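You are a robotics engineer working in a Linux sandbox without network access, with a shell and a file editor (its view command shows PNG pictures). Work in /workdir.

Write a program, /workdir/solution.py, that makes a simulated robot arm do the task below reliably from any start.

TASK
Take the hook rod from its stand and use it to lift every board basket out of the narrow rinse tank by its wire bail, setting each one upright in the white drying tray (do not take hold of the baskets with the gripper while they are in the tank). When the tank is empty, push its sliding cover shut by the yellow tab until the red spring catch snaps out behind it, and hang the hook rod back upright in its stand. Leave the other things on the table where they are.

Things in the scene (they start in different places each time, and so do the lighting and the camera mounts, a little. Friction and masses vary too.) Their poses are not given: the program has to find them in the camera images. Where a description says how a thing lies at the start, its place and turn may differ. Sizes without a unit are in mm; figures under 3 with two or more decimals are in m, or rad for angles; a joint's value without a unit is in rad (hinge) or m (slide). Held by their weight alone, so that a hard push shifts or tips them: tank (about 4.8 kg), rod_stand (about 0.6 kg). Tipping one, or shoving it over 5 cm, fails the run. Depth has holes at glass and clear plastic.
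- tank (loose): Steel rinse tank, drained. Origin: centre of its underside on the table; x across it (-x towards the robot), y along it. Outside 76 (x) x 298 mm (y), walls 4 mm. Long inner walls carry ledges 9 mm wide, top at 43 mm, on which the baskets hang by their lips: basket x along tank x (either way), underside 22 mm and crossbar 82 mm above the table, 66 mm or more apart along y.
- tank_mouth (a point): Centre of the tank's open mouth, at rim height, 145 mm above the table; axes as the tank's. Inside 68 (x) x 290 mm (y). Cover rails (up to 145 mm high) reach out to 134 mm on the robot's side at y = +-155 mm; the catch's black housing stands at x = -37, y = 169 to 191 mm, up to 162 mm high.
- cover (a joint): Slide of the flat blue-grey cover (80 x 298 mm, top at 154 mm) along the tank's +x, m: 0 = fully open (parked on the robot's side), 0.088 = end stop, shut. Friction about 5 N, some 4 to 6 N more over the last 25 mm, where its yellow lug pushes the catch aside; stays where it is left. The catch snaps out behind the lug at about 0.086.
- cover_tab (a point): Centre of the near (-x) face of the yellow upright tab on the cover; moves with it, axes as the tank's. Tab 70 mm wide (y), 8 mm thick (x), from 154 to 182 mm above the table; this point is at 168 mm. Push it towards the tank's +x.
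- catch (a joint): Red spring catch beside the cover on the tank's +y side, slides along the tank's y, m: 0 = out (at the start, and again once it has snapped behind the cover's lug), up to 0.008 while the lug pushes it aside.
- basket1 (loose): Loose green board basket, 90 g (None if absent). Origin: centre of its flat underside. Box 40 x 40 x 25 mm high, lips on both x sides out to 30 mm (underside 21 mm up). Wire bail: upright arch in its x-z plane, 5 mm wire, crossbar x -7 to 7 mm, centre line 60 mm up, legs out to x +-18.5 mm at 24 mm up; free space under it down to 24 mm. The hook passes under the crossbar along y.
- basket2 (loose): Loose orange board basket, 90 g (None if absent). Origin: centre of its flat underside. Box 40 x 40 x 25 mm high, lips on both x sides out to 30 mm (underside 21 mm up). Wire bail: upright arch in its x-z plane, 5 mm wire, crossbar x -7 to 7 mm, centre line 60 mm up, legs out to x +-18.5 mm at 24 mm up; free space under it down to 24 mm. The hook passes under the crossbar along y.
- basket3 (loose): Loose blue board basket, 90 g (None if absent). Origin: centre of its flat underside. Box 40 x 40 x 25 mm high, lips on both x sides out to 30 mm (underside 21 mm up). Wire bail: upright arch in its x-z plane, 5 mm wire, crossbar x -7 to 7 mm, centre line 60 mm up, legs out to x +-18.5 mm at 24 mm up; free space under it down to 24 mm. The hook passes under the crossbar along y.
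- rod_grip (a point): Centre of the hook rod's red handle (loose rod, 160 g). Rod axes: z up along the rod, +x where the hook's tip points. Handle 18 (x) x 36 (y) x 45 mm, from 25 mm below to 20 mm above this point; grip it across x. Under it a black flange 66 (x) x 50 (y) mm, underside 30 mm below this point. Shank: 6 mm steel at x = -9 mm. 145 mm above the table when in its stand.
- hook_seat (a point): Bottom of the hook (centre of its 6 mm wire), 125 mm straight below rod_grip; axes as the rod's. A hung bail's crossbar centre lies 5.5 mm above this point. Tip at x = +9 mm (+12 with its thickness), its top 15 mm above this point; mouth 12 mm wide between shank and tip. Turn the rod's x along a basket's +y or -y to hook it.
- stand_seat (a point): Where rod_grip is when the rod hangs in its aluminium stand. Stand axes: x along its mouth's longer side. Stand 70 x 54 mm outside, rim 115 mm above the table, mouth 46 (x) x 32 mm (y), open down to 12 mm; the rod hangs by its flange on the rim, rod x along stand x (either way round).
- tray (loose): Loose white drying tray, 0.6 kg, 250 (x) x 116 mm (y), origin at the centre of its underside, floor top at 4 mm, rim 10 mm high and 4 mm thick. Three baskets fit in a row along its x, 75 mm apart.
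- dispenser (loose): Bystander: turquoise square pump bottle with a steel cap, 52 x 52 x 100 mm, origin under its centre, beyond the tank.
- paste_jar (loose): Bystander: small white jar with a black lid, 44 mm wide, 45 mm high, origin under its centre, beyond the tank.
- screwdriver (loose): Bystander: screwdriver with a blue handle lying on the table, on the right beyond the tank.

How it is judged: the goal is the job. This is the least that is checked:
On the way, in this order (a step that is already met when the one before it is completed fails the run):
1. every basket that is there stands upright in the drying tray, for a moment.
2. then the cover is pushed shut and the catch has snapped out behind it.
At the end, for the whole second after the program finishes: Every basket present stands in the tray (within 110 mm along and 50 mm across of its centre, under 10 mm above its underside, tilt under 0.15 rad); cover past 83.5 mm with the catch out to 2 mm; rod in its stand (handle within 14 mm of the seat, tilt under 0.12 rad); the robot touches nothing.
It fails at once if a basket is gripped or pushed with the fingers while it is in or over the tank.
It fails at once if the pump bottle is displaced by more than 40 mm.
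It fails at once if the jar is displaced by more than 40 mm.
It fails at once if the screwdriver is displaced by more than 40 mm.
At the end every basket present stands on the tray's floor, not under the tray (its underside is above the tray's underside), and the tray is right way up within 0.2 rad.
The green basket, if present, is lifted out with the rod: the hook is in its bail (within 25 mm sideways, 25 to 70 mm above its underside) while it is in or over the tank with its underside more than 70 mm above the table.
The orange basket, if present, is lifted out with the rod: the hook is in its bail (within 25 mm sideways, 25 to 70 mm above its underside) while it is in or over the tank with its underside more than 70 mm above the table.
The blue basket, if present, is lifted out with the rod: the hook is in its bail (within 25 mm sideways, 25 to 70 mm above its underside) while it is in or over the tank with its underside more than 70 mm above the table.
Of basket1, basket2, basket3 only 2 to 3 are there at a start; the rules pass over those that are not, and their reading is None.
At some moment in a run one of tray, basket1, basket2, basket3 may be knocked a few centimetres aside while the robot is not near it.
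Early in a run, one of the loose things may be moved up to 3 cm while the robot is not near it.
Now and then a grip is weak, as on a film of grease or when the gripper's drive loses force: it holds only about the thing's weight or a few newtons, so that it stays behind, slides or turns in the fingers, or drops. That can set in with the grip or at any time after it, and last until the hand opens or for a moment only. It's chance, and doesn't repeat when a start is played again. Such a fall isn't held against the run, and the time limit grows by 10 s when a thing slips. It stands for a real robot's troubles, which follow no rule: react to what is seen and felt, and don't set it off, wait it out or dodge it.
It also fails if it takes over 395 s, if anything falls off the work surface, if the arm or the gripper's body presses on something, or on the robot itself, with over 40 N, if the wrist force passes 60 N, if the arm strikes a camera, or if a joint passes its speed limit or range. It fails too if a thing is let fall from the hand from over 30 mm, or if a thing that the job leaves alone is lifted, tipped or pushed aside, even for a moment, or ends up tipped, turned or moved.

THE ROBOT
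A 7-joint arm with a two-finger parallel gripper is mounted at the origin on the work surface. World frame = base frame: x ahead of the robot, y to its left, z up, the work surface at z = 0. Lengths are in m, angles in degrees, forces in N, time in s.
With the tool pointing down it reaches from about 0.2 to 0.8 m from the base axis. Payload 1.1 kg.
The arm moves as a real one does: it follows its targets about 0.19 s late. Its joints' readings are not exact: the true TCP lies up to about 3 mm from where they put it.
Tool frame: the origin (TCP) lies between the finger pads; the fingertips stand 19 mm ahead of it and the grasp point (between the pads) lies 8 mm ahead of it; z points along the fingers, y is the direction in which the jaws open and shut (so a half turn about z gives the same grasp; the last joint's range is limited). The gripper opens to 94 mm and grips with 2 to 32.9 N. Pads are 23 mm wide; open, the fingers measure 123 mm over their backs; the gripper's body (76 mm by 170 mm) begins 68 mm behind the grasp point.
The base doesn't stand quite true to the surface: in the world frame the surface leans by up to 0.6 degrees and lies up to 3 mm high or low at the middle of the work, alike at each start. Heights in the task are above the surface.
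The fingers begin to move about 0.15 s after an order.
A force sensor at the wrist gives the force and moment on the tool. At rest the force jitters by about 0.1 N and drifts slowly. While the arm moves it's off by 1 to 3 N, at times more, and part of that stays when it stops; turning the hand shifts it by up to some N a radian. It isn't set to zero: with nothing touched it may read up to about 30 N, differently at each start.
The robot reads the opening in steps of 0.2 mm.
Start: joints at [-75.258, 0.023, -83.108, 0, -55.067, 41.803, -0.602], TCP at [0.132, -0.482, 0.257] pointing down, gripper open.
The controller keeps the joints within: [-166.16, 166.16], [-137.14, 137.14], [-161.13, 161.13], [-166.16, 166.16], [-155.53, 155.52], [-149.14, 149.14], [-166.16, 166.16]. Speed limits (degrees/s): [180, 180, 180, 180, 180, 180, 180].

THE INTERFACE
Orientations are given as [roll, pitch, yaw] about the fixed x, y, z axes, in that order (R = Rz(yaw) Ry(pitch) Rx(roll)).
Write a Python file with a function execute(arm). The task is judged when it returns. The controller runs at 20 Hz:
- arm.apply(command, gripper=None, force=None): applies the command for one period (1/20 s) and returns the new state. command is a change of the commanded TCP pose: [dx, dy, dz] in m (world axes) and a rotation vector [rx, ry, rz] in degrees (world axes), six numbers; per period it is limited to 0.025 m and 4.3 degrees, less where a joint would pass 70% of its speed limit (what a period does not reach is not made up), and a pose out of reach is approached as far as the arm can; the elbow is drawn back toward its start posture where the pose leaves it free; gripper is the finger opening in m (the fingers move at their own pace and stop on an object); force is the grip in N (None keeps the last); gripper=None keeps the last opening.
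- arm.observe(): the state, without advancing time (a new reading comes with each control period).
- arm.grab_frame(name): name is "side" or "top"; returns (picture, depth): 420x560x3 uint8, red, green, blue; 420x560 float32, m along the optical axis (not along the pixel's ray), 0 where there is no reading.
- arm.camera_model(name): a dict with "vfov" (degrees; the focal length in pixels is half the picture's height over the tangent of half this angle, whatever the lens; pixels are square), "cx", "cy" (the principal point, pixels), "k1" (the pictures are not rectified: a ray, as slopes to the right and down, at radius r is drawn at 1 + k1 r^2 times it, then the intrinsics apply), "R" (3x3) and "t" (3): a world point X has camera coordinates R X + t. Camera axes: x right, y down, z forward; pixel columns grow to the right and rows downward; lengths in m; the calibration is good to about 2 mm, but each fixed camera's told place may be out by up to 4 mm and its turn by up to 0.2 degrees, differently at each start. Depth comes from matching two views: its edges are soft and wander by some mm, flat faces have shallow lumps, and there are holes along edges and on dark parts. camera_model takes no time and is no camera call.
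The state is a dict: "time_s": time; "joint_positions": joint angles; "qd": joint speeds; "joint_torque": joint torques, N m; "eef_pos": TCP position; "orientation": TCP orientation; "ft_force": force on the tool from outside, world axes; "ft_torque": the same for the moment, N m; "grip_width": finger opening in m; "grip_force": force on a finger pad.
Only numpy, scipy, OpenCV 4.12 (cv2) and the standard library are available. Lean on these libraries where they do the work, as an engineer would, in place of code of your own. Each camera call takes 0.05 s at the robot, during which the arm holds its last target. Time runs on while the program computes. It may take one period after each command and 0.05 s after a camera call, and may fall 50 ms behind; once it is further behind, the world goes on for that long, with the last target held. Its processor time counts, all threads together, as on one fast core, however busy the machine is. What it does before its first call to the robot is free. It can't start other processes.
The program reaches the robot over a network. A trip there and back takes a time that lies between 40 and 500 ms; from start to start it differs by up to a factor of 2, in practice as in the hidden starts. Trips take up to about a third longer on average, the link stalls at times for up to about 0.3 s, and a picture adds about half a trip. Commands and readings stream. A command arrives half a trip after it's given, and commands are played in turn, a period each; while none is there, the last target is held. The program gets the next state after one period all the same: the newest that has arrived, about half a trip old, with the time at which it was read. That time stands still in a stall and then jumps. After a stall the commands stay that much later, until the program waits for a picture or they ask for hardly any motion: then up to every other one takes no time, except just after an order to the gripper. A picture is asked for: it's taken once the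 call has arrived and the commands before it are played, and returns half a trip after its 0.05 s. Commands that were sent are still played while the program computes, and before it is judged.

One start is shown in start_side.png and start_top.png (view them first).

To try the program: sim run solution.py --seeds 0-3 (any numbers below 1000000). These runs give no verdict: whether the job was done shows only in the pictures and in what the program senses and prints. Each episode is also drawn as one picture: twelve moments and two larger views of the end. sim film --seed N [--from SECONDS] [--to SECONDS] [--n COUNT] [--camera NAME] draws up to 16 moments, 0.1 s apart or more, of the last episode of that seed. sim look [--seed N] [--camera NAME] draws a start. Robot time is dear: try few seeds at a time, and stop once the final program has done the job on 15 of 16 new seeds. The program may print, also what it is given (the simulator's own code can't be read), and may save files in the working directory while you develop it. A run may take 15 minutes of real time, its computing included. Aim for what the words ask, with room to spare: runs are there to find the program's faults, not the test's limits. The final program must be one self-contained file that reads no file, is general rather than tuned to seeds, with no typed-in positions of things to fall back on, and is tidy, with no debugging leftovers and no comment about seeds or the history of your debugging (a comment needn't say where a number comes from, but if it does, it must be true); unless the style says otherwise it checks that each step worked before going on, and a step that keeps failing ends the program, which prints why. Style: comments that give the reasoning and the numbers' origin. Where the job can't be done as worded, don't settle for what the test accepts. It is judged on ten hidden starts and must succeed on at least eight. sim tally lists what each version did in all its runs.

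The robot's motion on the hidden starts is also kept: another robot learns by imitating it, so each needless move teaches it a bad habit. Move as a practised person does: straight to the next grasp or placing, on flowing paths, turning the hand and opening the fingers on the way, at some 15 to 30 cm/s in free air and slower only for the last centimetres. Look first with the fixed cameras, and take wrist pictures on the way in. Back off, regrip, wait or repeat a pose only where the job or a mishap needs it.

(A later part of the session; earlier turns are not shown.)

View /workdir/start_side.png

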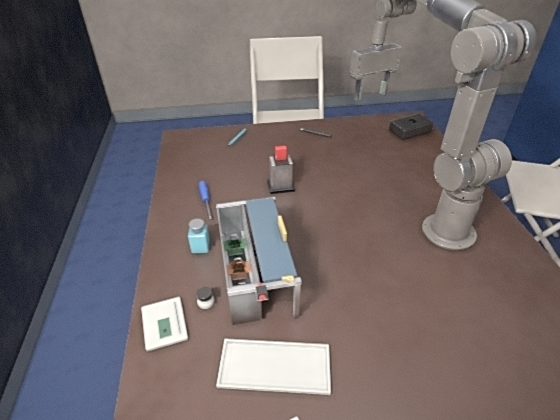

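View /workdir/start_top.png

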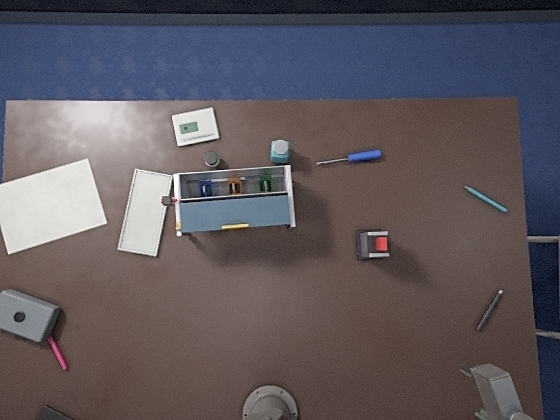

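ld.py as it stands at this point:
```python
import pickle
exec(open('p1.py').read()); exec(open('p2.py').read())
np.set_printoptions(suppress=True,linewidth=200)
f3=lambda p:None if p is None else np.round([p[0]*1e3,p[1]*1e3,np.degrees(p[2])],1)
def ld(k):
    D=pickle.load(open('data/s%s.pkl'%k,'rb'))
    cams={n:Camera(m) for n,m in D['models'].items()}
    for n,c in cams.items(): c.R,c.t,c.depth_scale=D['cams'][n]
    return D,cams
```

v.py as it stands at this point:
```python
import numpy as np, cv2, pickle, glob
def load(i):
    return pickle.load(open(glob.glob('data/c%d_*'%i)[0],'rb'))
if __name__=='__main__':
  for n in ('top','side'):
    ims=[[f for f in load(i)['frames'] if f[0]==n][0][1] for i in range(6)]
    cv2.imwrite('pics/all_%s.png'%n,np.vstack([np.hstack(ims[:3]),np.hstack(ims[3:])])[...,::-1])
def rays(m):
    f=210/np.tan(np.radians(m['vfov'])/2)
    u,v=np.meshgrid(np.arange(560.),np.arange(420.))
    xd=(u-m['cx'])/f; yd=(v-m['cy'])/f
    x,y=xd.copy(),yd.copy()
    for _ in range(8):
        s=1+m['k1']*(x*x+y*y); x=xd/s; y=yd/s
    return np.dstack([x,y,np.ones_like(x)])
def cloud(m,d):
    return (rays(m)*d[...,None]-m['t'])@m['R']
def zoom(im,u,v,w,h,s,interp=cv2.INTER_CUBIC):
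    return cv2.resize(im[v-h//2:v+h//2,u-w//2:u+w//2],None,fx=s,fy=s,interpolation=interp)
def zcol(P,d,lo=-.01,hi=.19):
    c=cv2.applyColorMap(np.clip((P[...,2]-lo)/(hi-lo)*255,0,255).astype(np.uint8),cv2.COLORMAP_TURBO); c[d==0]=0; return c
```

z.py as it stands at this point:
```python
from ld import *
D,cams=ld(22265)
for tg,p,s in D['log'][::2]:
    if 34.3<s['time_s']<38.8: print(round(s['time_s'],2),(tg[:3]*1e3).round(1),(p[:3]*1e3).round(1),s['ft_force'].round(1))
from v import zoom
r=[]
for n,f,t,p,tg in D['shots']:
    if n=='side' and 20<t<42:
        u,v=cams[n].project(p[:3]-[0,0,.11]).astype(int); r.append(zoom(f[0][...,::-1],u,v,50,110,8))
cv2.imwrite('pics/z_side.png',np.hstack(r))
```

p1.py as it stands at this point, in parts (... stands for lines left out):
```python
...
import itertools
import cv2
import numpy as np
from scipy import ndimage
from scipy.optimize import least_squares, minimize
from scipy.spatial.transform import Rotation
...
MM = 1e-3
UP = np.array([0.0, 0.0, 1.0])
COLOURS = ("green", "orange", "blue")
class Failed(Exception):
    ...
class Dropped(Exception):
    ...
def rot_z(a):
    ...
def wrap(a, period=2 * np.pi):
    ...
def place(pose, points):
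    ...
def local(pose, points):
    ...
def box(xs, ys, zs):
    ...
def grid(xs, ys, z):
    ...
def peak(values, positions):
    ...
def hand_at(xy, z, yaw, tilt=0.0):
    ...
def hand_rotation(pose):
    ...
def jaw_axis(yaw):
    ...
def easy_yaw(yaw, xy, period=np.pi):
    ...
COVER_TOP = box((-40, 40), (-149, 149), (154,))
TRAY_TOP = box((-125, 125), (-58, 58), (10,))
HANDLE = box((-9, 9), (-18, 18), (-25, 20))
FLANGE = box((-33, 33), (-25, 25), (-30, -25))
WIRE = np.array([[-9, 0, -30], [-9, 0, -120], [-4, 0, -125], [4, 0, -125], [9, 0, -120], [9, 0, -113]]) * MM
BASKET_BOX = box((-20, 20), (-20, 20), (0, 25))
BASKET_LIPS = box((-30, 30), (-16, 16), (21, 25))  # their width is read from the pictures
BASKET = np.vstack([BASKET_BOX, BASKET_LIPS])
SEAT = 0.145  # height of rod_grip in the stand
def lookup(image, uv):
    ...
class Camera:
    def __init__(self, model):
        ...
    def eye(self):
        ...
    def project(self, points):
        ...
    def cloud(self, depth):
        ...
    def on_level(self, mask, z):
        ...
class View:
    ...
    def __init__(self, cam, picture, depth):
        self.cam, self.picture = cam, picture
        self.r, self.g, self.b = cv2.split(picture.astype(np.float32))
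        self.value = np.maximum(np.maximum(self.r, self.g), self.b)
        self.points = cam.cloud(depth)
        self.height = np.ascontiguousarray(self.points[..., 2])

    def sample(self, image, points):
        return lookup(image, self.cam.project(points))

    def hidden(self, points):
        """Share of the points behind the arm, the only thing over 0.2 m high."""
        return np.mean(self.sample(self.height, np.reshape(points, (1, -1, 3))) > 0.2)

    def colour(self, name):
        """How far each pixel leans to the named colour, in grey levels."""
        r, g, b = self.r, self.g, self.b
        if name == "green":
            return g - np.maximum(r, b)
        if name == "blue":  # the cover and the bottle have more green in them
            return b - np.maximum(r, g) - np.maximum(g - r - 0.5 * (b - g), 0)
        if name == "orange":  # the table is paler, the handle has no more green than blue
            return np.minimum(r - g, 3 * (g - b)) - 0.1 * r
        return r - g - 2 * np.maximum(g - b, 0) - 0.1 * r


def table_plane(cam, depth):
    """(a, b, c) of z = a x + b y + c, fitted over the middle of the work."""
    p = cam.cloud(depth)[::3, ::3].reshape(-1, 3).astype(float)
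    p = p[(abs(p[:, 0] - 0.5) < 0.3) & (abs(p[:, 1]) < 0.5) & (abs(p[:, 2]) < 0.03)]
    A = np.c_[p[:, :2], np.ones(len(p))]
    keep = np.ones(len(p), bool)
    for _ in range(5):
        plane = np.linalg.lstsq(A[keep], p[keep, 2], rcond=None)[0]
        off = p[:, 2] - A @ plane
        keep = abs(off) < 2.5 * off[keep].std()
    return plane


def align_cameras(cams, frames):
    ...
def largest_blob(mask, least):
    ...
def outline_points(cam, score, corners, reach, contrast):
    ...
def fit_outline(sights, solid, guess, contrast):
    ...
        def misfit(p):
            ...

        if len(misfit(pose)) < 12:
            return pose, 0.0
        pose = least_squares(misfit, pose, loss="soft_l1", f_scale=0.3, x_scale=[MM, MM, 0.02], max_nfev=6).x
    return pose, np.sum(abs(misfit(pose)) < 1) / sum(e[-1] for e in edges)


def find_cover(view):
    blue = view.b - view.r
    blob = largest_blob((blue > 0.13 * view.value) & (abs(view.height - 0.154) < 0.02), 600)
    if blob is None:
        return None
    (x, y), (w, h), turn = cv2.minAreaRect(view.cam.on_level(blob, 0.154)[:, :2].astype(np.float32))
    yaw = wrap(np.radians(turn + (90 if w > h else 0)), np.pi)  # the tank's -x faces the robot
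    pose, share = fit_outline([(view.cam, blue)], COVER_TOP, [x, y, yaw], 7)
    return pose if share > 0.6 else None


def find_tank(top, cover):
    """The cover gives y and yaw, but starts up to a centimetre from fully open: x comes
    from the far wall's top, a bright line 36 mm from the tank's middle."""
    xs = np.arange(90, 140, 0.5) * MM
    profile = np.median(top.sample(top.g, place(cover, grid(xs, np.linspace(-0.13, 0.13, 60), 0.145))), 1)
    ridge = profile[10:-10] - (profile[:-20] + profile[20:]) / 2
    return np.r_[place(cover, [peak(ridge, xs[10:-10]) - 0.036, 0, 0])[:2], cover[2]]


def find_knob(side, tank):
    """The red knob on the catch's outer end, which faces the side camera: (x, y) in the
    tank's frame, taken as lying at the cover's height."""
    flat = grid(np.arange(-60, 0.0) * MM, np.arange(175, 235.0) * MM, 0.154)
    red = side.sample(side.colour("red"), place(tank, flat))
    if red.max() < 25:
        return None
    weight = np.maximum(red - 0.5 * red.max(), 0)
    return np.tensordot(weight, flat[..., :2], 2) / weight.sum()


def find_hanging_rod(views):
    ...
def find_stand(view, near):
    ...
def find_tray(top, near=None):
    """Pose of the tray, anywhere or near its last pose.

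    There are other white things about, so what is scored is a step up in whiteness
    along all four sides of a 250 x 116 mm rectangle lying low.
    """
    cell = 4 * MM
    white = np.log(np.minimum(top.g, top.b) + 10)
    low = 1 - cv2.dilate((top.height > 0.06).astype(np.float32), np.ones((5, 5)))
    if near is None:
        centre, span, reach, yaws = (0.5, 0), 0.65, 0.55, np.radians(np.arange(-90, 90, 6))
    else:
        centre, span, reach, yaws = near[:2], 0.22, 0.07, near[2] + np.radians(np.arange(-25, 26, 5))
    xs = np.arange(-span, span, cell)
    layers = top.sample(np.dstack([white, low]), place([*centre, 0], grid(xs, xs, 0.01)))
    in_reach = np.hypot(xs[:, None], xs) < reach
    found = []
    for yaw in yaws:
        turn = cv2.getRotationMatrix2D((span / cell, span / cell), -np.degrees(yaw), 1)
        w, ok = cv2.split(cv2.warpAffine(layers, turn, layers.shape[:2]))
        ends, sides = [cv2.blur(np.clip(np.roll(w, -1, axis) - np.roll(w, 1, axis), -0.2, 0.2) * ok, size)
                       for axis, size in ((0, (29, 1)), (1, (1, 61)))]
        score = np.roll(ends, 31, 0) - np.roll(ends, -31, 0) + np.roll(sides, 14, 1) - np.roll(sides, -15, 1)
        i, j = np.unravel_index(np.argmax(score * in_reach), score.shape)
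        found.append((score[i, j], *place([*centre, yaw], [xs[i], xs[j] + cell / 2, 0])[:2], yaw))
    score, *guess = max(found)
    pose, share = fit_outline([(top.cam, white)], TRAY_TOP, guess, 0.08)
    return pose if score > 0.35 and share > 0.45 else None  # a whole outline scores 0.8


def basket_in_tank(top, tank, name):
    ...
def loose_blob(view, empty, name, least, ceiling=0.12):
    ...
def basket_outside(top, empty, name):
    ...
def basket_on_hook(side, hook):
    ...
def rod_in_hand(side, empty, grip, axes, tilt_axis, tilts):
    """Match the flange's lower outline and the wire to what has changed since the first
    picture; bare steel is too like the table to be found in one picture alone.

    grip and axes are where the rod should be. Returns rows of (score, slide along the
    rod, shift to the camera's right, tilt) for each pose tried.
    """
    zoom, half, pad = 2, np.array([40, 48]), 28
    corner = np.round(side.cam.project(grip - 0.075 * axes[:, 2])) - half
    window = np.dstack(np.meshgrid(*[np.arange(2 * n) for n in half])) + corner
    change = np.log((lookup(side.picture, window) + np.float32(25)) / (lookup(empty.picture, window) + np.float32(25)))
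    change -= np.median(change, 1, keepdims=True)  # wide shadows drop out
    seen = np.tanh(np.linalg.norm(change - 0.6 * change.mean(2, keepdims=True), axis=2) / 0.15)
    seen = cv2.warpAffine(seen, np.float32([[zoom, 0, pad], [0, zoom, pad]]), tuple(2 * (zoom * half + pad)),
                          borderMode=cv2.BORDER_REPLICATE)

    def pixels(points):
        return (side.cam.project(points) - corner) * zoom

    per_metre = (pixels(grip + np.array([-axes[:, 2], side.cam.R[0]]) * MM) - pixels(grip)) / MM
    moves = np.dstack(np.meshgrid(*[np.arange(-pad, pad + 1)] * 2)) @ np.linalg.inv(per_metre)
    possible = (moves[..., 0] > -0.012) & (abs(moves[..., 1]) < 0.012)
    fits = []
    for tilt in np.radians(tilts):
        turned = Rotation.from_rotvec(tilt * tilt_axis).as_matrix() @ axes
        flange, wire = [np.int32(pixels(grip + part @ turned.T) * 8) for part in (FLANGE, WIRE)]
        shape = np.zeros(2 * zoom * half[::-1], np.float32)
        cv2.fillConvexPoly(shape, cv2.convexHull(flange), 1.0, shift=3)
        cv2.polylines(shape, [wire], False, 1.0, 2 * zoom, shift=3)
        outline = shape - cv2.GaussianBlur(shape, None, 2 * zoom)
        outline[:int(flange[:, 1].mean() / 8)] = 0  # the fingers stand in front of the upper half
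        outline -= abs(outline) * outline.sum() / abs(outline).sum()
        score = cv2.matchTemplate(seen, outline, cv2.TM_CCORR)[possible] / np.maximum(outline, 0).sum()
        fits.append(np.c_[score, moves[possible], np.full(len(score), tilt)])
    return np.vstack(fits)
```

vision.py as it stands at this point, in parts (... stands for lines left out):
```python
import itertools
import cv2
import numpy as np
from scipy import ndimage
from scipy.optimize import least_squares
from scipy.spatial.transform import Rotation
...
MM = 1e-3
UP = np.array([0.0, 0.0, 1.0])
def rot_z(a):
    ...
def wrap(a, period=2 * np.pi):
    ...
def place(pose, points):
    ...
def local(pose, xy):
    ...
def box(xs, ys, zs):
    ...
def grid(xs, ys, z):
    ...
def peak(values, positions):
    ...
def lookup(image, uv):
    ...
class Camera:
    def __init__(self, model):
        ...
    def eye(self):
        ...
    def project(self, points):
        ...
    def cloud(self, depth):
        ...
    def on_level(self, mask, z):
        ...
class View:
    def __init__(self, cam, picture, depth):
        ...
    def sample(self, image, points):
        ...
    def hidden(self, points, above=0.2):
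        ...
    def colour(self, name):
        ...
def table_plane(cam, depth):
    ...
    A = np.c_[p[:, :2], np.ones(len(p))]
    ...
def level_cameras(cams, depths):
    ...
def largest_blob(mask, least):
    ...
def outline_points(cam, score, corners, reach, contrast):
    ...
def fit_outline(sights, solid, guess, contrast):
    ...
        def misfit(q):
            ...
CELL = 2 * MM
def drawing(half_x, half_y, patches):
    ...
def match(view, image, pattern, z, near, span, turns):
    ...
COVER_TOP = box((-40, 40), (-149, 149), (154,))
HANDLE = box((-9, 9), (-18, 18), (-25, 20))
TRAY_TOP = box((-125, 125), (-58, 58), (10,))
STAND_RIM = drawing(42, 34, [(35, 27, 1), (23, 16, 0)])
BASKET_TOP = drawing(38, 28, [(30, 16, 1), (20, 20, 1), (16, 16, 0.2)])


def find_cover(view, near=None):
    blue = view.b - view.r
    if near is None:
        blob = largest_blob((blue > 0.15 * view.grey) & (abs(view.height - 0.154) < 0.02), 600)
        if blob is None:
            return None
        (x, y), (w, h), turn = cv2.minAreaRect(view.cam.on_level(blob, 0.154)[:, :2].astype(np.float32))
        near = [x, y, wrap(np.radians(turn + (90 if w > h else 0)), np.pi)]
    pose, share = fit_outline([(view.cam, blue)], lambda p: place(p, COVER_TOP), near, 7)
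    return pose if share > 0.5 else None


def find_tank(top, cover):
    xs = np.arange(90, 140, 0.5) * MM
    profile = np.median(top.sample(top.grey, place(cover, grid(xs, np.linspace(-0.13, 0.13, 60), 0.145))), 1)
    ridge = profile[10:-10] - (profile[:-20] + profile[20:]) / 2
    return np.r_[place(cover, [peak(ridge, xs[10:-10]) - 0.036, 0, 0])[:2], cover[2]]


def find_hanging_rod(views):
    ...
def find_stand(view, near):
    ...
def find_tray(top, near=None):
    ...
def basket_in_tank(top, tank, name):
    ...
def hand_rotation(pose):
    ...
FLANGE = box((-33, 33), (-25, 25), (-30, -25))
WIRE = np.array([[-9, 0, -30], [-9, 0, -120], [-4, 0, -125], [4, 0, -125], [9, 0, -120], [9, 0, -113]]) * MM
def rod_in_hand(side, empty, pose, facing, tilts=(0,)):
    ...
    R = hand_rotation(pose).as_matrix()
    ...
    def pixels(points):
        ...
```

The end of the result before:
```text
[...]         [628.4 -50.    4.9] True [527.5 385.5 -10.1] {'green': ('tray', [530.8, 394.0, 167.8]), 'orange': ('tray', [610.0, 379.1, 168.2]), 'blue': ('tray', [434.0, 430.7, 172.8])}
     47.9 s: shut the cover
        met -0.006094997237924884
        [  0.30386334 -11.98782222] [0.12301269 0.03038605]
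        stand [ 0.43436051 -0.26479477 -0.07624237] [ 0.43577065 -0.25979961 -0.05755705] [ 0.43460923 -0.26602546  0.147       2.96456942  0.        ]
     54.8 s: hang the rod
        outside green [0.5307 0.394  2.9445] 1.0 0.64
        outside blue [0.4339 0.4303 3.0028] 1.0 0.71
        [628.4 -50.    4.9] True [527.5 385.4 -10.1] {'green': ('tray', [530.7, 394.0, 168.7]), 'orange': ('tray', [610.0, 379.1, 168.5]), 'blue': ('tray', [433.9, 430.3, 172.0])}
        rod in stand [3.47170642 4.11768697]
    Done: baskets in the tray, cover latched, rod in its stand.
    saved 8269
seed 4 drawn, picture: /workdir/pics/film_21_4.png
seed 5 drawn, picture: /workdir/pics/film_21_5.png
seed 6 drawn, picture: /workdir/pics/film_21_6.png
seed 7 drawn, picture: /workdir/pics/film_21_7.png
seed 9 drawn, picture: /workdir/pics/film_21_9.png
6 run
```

```bash
cd /workdir; cat > z.py <<'E'
from ld import *
from v import zoom
D,cams=ld(20798)
V=[View(cams[n],*f) for n,f,*_ in D['shots']]
print(find_tray(V[0]),find_knob(V[1],D['tank']),[basket_in_tank(V[0],D['tank'],n) for n in COLOURS])
a=[v.picture[...,::-1] for v in V]
D,cams=ld(33049)
S=D['shots']; print([(i,s[0],round(s[2],1)) for i,s in enumerate(S)])
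a.append(S[-1][1][0][...,::-1])
tops=[s for s in S if s[0]=='top']
b=[s[1][0][...,::-1] for s in (tops[3],tops[4],tops[-1])]
c=[zoom(s[1][0][...,::-1],160,235,80,120,3.5) for s in (tops[2],tops[4],tops[7],tops[8],tops[9])]
D,cams=ld(18496); tops=[s for s in D['shots'] if s[0]=='top']
c.append(zoom(tops[-1][1][0][...,::-1],130,275,80,120,3.5))
cv2.imwrite('pics/z_top.png',np.vstack([np.hstack(a),np.hstack(b),np.hstack(c)]))
D,cams=ld(6448)
bg=np.log(D['shots'][1][1][0]+np.float32(25)); r=[]
for n,f,t,p,tg in D['shots']:
    if n=='side' and 9<t<13:
        u,v=cams[n].project(p[:3]-[0,0,.06]).astype(int)
        r+=[zoom(f[0][...,::-1],u,v,70,100,6),zoom(np.clip(128+(np.log(f[0]+np.float32(25))-bg)[...,::-1]*300,0,255).astype(np.uint8),u,v,70,100,6)]
cv2.imwrite('pics/z_side.png',np.hstack(r))
E
python3 z.py
```

View /workdir/pics/z_top.png

View /workdir/pics/z_side.png

```text
[ 0.49007041  0.37521095 -0.09941953] None [array([0.59450338, 0.06758028, 0.0857254 ]), None, array([0.5864553 , 0.15782059, 0.0857254 ])]
[(0, 'top', 0.4), (1, 'side', 0.9), (2, 'side', 3.7), (3, 'top', 8.3), (4, 'side', 8.7), (5, 'top', 16.3), (6, 'side', 16.7), (7, 'top', 20.9), (8, 'side', 21.4), (9, 'top', 28.2), (10, 'side', 28.6), (11, 'top', 34.0), (12, 'side', 34.5), (13, 'top', 42.2), (14, 'side', 42.7), (15, 'top', 48.2), (16, 'side', 48.7), (17, 'top', 54.3), (18, 'side', 54.8), (19, 'top', 59.1), (20, 'side', 59.6), (21, 'top', 65.0), (22, 'side', 65.4), (23, 'top', 72.0), (24, 'side', 72.5), (25, 'top', 78.2), (26, 'side', 78.6)]
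```

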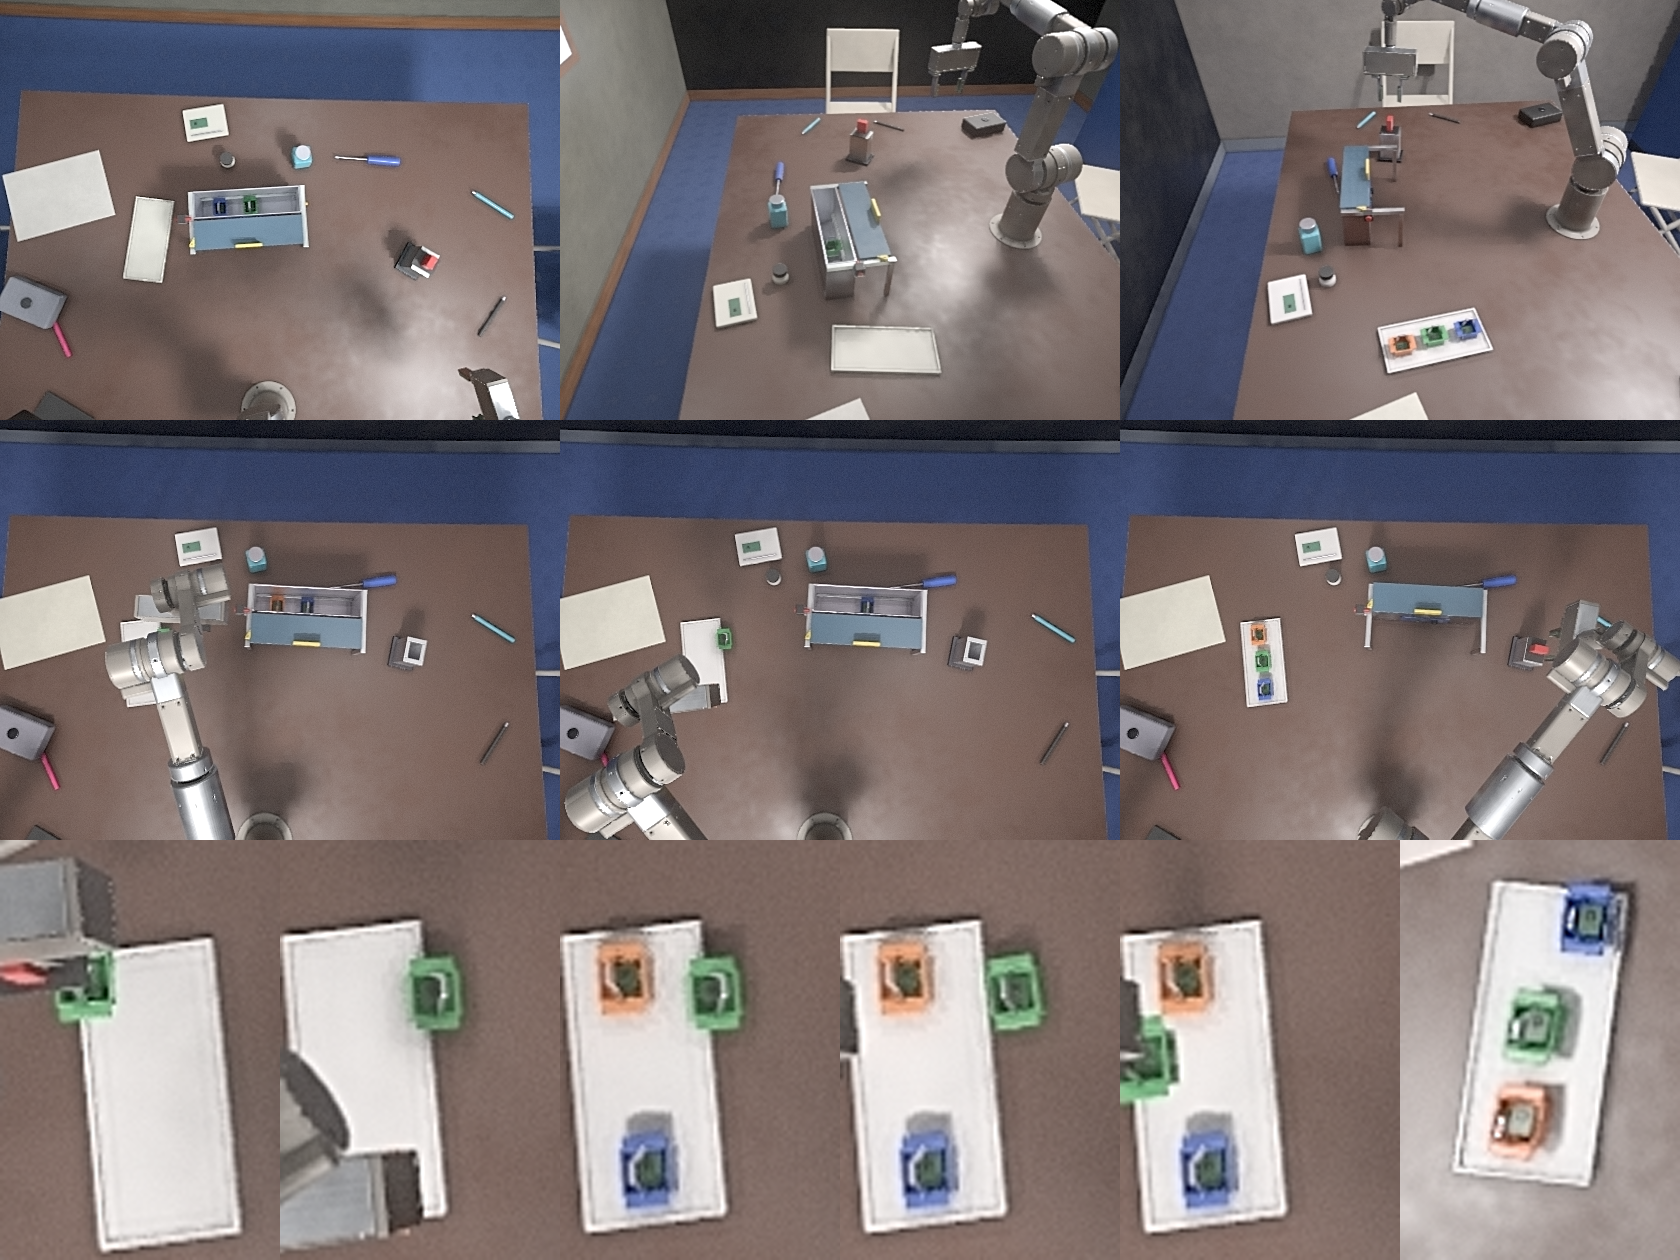

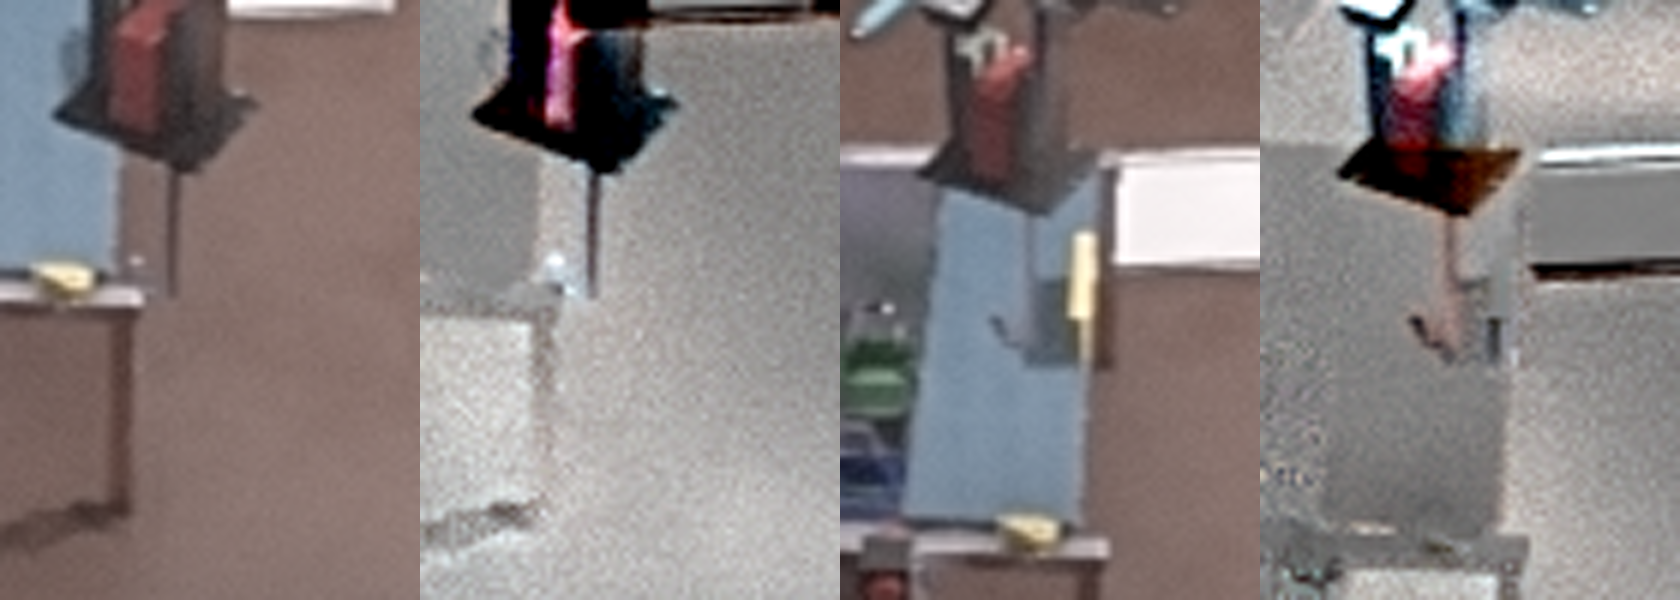

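```bash
cd /workdir; cat > ed.py <<'E'
class Ed:
    def __init__(s,f): s.f=f; s.s=open(f).read()
    def rep(s,a,b,new):
        i=s.s.index(a); j=len(s.s) if b is None else s.s.index(b,i); s.s=s.s[:i]+new+s.s[j:]
    def sub(s,a,new):
        assert s.s.count(a)==1,(a,s.s.count(a)); s.s=s.s.replace(a,new)
    def save(s): open(s.f,'w').write(s.s)
E
python3 - <<'E'
from ed import Ed
e=Ed('p1.py')
e.rep('    def colour(','def table_plane','''    def colour(self, name):
        """How far each pixel leans to the named colour, in grey levels, shade made up for."""
        if name not in self.colours:
            r, g, b = self.r, self.g, self.b
            if name == "green":
                lean = g - np.maximum(r, b)
            elif name == "blue":  # the cover and the bottle have more green in them
                lean = b - np.maximum(r, g) - np.maximum(g - r - 0.5 * (b - g), 0)
            elif name == "orange":  # the table is paler, and red has no more green than blue
                lean = np.minimum(r - g, 3 * (g - b)) - 0.1 * r
            else:
                lean = r - g - np.maximum(g - b, 0) - 0.1 * r
            self.colours[name] = lean * np.maximum(160 / (self.value + 40), 1)
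        return self.colours[name]


''')
e.sub("        self.points = cam.cloud(depth)\n","        self.colours = {}\n        self.points = cam.cloud(depth)\n")
e.rep('def find_cover','def find_tank','''def find_cover(view, near=None):
    """Pose of the cover's top, anywhere or near a given pose."""
    blue = view.b - view.r
    if near is None:
        blob = largest_blob((blue > 0.13 * view.value) & (abs(view.height - 0.154) < 0.02), 600)
        if blob is None:
            return None
        (x, y), (w, h), turn = cv2.minAreaRect(view.cam.on_level(blob, 0.154)[:, :2].astype(np.float32))
        near = [x, y, wrap(np.radians(turn + (90 if w > h else 0)), np.pi)]  # the tank's -x faces the robot
    pose, share = fit_outline([(view.cam, blue)], COVER_TOP, near, 7)
    return pose if share > 0.4 else None


''')
e.sub("    if red.max() < 25:\n        return None\n    weight = np.maximum(red - 0.5 * red.max(), 0)","    red -= np.median(red)\n    if red.max() < 12:\n        return None\n    weight = np.maximum(red - 0.5 * red.max(), 0)")
e.sub("near[:2], 0.22, 0.07,","near[:2], 0.26, 0.11,")
e.rep('    change -= np.median(change, 1','    def pixels','''    # Shadows come and go too: take off each row's level, over its whole length for the
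    # flange, over 11 pixels for the wire. Brightness then still counts less than hue.
    maps = []
    for level in (np.median(change, 1, keepdims=True), ndimage.median_filter(change, (1, 11, 1))):
        rest = change - level
        seen = np.tanh(np.linalg.norm(rest - 0.5 * rest.mean(2, keepdims=True), axis=2) / 0.15)
        maps.append(cv2.warpAffine(seen, np.float32([[zoom, 0, pad], [0, zoom, pad]]), tuple(2 * (zoom * half + pad)),
                                   borderMode=cv2.BORDER_REPLICATE))

''')
e.rep("        shape = np.zeros(2 * zoom","        fits.append(np.c_","""        shapes = np.zeros((2, *(2 * zoom * half[::-1])), np.float32)
        cv2.fillConvexPoly(shapes[0], cv2.convexHull(flange), 1.0, shift=3)
        cv2.polylines(shapes[1], [wire], False, 1.0, 2 * zoom, shift=3)
        # The fingers stand in front of the flange's upper half, the flange in front of the wire's top.
        first_rows = flange[:, 1].mean() / 8, flange[:, 1].max() / 8 + zoom
        score = 0
        for seen, shape, first in zip(maps, shapes, first_rows):
            outline = shape - cv2.GaussianBlur(shape, None, 2 * zoom)
            outline[:int(first)] = 0
            outline -= abs(outline) * outline.sum() / abs(outline).sum()
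            score += cv2.matchTemplate(seen, outline, cv2.TM_CCORR)[possible] / abs(outline).sum()
""")
e.save()
E
cat > z.py <<'E'
from ld import *
import glob,time
for fn in sorted(glob.glob('data/s*.pkl')):
    k=fn[6:-4]; D,cams=ld(k); S=D['shots']; E=View(cams['side'],*S[1][1]); print('==',k,find_knob(E,D['tank']), E.sample(E.colour('red'),place(D['tank'],grid(np.arange(-60, 0.0) * MM, np.arange(175, 235.0) * MM, 0.154))).max())
    for n,f,t,p,tg in S[2:]:
        if n!='side': continue
        V=View(cams[n],*f); R=hand_rotation(p).as_matrix()
        if p[2]<.26:
            print('   hanging',f3(find_hanging_rod([V])),np.sum((V.colour('red')>35)&(abs(V.height-SEAT)<.04))); continue
        o=[]
        for facing,tl in ((-1,[0]),(1,[0]),(-1,range(-24,25,3))):
            t0=time.time()
            F=rod_in_hand(V,E,p[:3]+.002*R[:,2],R@[[0,facing,0],[facing,0,0],[0,0,-1]],R[:,1],tl); o.append((F[F[:,0].argmax()]*[1,1e3,1e3,57.3]).round(2))
        if abs(p[3]-np.pi)>.5 or o[2][0]>o[0][0]+.015 or abs(o[0][1])>4: print('  ',round(t),round(np.degrees(p[3])),*o,round(time.time()-t0,2))
E
OMP_NUM_THREADS=1 python3 z.py
```

```text
== 15001 [-0.03692077  0.19496079] 66.640625
   6 173 [ 0.11 29.94  5.09  0.  ] [ 0.11 29.94  6.15  0.  ] [  0.15  33.09 -10.64   9.  ] 0.07
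   11 207 [  0.09 -11.58   7.41   0.  ] [  0.1  -11.58   7.41   0.  ] [ 0.1  -1.45  7.1  18.  ] 0.07
   19 172 [  0.14 -11.23  11.92   0.  ] [  0.14 -11.23  11.92   0.  ] [ 0.19 -6.41  2.82  9.  ] 0.07
   hanging None 23
   33 172 [ 0.08 44.67  0.6   0.  ] [ 0.08 44.67  2.14  0.  ] [  0.16 -11.17   8.31  18.  ] 0.07
   39 240 [ 0.11 43.38 -1.51  0.  ] [ 0.12 -4.65 -5.84  0.  ] [ 0.21 12.39  6.54 24.  ] 0.07
   hanging None 55
   hanging [563.8 320.   -2.5] 189
== 18496 [-0.03744063  0.19694523] 65.59981
   4 155 [0.03 7.14 8.56 0.  ] [0.03 5.35 5.21 0.  ] [  0.08  -7.13 -11.77 -21.  ] 0.07
   10 148 [ 0.08 46.75 11.71  0.  ] [ 0.06 40.07 11.54  0.  ] [ 0.1  46.75 10.21  3.  ] 0.07
   18 174 [0.09 2.73 7.81 0.  ] [0.09 1.37 7.73 0.  ] [ 0.19  1.37 11.56 21.  ] 0.07
   24 175 [ 0.01 14.3  -1.93  0.  ] [  0.01  20.65 -11.42   0.  ] [ 0.01 42.9  -4.79 12.  ] 0.07
   37 175 [  0.02  -6.46 -11.21   0.  ] [ 0.01  9.69 11.86  0.  ] [ 0.02 19.36  0.92 24.  ] 0.07
   46 174 [ 0.01 34.42 -0.71  0.  ] [ 0.01 34.42  0.23  0.  ] [  0.06 -11.01   8.17  24.  ] 0.07
   52 107 [  0.03  -9.19 -10.01   0.  ] [ 0.04 -9.19 -8.81  0.  ] [  0.03  -4.6  -10.98 -15.  ] 0.07
== 19276 [-0.03853644  0.19595855] 69.01407
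   5 160 [ 0.21 37.66 -1.22  0.  ] [ 0.22 37.66 -1.22  0.  ] [ 0.27 36.09 -4.72  6.  ] 0.07
   11 200 [ 0.06 -8.67 -5.26  0.  ] [  0.06 -11.56  -6.66   0.  ] [  0.08  -7.23  -0.79 -21.  ] 0.07
   18 169 [  0.11 -10.74  -4.3    0.  ] [  0.11 -10.74  -5.76   0.  ] [  0.14  -1.53  10.23 -15.  ] 0.07
   hanging None 36
   29 170 [ 0.04 36.57  1.68  0.  ] [ 0.04 36.57  1.68  0.  ] [ 0.09 39.61  3.26 21.  ] 0.07
   hanging None 37
== 20798 [-0.03479092  0.19451867] 11.71584
== 22265 [-0.03658514  0.19735262] 63.371387
   6 153 [ 0.08  9.37 -5.28  0.  ] [ 0.07 10.93  1.65  0.  ] [  0.17   3.12 -11.29  -9.  ] 0.1
   12 144 [  0.04  29.23 -11.6    0.  ] [  0.03   2.92 -11.4    0.  ] [  0.1   17.54   5.79 -24.  ] 0.08
   21 181 [ 0.01 -5.85 -9.91  0.  ] [ 0.01 -7.32 -5.85  0.  ] [ 0.06  0.   -4.13 15.  ] 0.07
   hanging None 18
   34 181 [ 0.04  5.99 -2.38  0.  ] [ 0.04  5.99 -2.38  0.  ] [ 0.05 20.97 10.36 24.  ] 0.07
   41 234 [ 0.02 13.88  9.57  0.  ] [  0.03   7.72 -11.75   0.  ] [ 0.03 -7.71 -4.85  9.  ] 0.07
   hanging None 52
   hanging [598.1 267.8 -12.1] 161
== 33049 [-0.03579525  0.19905332] 52.265842
   4 170 [  0.05  27.1  -11.31   0.  ] [  0.05  27.1  -11.31   0.  ] [  0.1   27.1  -11.31  -6.  ] 0.07
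   9 213 [ 0.42  3.35 11.2   0.  ] [0.24 3.35 6.41 0.  ] [0.42 5.03 9.62 3.  ] 0.07
   17 186 [ 0.14 16.03 11.49  0.  ] [ 0.08 16.03 11.49  0.  ] [ 0.17 16.03 -2.83  9.  ] 0.07
   21 183 [  0.06  15.4  -11.53   0.  ] [  0.06  15.4  -11.53   0.  ] [  0.07  13.86  -7.25 -12.  ] 0.07
   29 186 [ 0.03 35.03  0.28  0.  ] [ 0.03 21.56 -8.6   0.  ] [ 0.12 14.82  3.91 24.  ] 0.07
   34 181 [  0.06 -10.31  -1.2    0.  ] [  0.07 -11.78  -2.29   0.  ] [  0.1  -11.78   7.39   9.  ] 0.07
   43 186 [  0.01 -10.69   4.71   0.  ] [  0.02 -10.69   7.69   0.  ] [ 0.11 16.04  8.84 21.  ] 0.07
   49 107 [ 0.01 12.08 -5.62  0.  ] [  0.01  -1.51 -11.62   0.  ] [  0.05 -10.56  -8.37 -24.  ] 0.07
   55 186 [ 0.01 14.7   1.67  0.  ] [ 0.01 41.16  5.87  0.  ] [ 0.09 22.05 11.99 24.  ] 0.1
   60 189 [ 0.03  7.31 11.37  0.  ] [ 0.02 -5.85  6.75  0.  ] [ 0.1  23.39  8.11 24.  ] 0.1
   65 101 [ 0.06 31.26  5.47  0.  ] [ 0.06 32.75  6.83  0.  ] [  0.13  -4.47   2.36 -21.  ] 0.1
   hanging None 16
   hanging None 69
== 34281 [-0.03574048  0.1936895 ] 69.526566
   6 191 [ 0.17 23.22  0.95  0.  ] [ 0.25 21.67 -0.08  0.  ] [  0.21  12.38 -11.01   3.  ] 0.09
   11 218 [  0.04 -11.31   6.66   0.  ] [ 0.04 -9.89  7.81  0.  ] [  0.06  -5.65 -11.99 -24.  ] 0.08
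   19 182 [  0.08 -10.98  -3.9    0.  ] [  0.08 -10.98  -3.9    0.  ] [  0.13 -10.97   9.76  -9.  ] 0.1
   23 181 [ 0.09 -5.4  -6.3   0.  ] [ 0.09 -7.19  0.37  0.  ] [ 0.12 -3.59 11.7  18.  ] 0.1
   31 182 [ 0.05 22.13 10.94  0.  ] [ 0.06 20.55 10.93  0.  ] [ 0.12 -3.16  9.21 18.  ] 0.09
   hanging None 29
== 6448 [-0.03729735  0.19798259] 45.491585
   6 182 [  0.14 -10.9    8.57   0.  ] [  0.12 -10.9   11.8    0.  ] [  0.15 -10.9  -10.81  -9.  ] 0.08
   11 221 [  0.06   2.88 -11.88   0.  ] [ 0.05  7.2  -7.33  0.  ] [  0.08   2.88 -10.79 -12.  ] 0.09
   12 236 [ 0.09 38.53  8.54  0.  ] [ 0.07 37.05  7.32  0.  ] [  0.12   5.93   9.78 -21.  ] 0.08
   20 178 [  0.36 -11.29  10.97   0.  ] [  0.35 -11.29  10.97   0.  ] [  0.36 -11.29  10.97   0.  ] 0.09
   hanging None 16
   31 178 [ 0.07 -4.92 10.76  0.  ] [ 0.07 -4.92 10.76  0.  ] [ 0.11  1.64 11.1  21.  ] 0.09
   hanging None 12
   42 178 [ 0.09 35.43  9.86  0.  ] [ 0.08 38.65  9.92  0.  ] [ 0.16 30.6   5.15 24.  ] 0.08
   48 241 [ 0.2  43.65  7.34  0.  ] [ 0.18 43.65  0.31  0.  ] [ 0.2  43.65 10.15 -3.  ] 0.07
   hanging None 10
   hanging [493.2 338.1   0.7] 197
== 8269 [-0.03752117  0.18476836] 53.283493
   4 161 [  0.04  -5.32 -11.77   0.  ] [  0.04  39.06 -10.64   0.  ] [  0.08  44.38 -10.12 -24.  ] 0.07
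   9 135 [  0.08 -11.69  -5.28   0.  ] [  0.08 -11.69  -3.74   0.  ] [  0.15 -11.69 -11.46  21.  ] 0.07
   17 171 [  0.16  37.06 -11.84   0.  ] [  0.08  35.68 -11.84   0.  ] [ 0.2  34.31 -3.03 -9.  ] 0.07
   22 179 [ 0.02 23.16 -6.33  0.  ] [ 0.02 23.16 -6.33  0.  ] [  0.02  -7.72   8.4  -24.  ] 0.07
   29 173 [  0.02 -10.9   -0.29   0.  ] [  0.02 -10.9    3.56   0.  ] [ 0.11 31.34  8.41 18.  ] 0.07
   34 180 [ 0.01 42.71  8.7   0.  ] [ 0.01  9.15 10.49  0.  ] [ 0.02 15.25 -0.53 21.  ] 0.07
   42 172 [ 0.08 35.55 11.66  0.  ] [ 0.09 32.82 11.52  0.  ] [  0.22 -10.94  11.26   3.  ] 0.07
   48 108 [0.1  8.98 1.99 0.  ] [  0.1   11.97 -11.65   0.  ] [ 0.15 22.44  5.61 24.  ] 0.07
   hanging None 14
   hanging [ 438.1 -261.    -4.6] 87
== 8389 [-0.03774043  0.19495815] 59.01016
   7 199 [ 0.14  6.18 -3.2   0.  ] [ 0.13 -1.55 -3.13  0.  ] [ 0.19  3.09  4.3  24.  ] 0.07
   15 213 [ 0.1  21.51  8.58  0.  ] [ 0.14  0.01 11.43  0.  ] [  0.62  41.45 -10.26  15.  ] 0.07
   24 175 [ 0.11 -9.53  0.31  0.  ] [ 0.11 -9.53  0.31  0.  ] [  0.13  -6.35 -11.83  15.  ] 0.07
   29 175 [ 0.41 37.62 -0.86  0.  ] [ 0.41 37.62 -0.86  0.  ] [ 0.41 37.62 -0.86  0.  ] 0.07
   37 175 [  0.12 -11.21  -2.53   0.  ] [  0.12 -11.21  -4.05   0.  ] [  0.14  -8.01  11.01 -15.  ] 0.07
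   43 242 [  0.02 -11.75   6.92   0.  ] [  0.03 -11.75  11.94   0.  ] [  0.07 -11.75   5.67 -24.  ] 0.07
   hanging None 32
   hanging [483.7 451.4  20.3] 372
```

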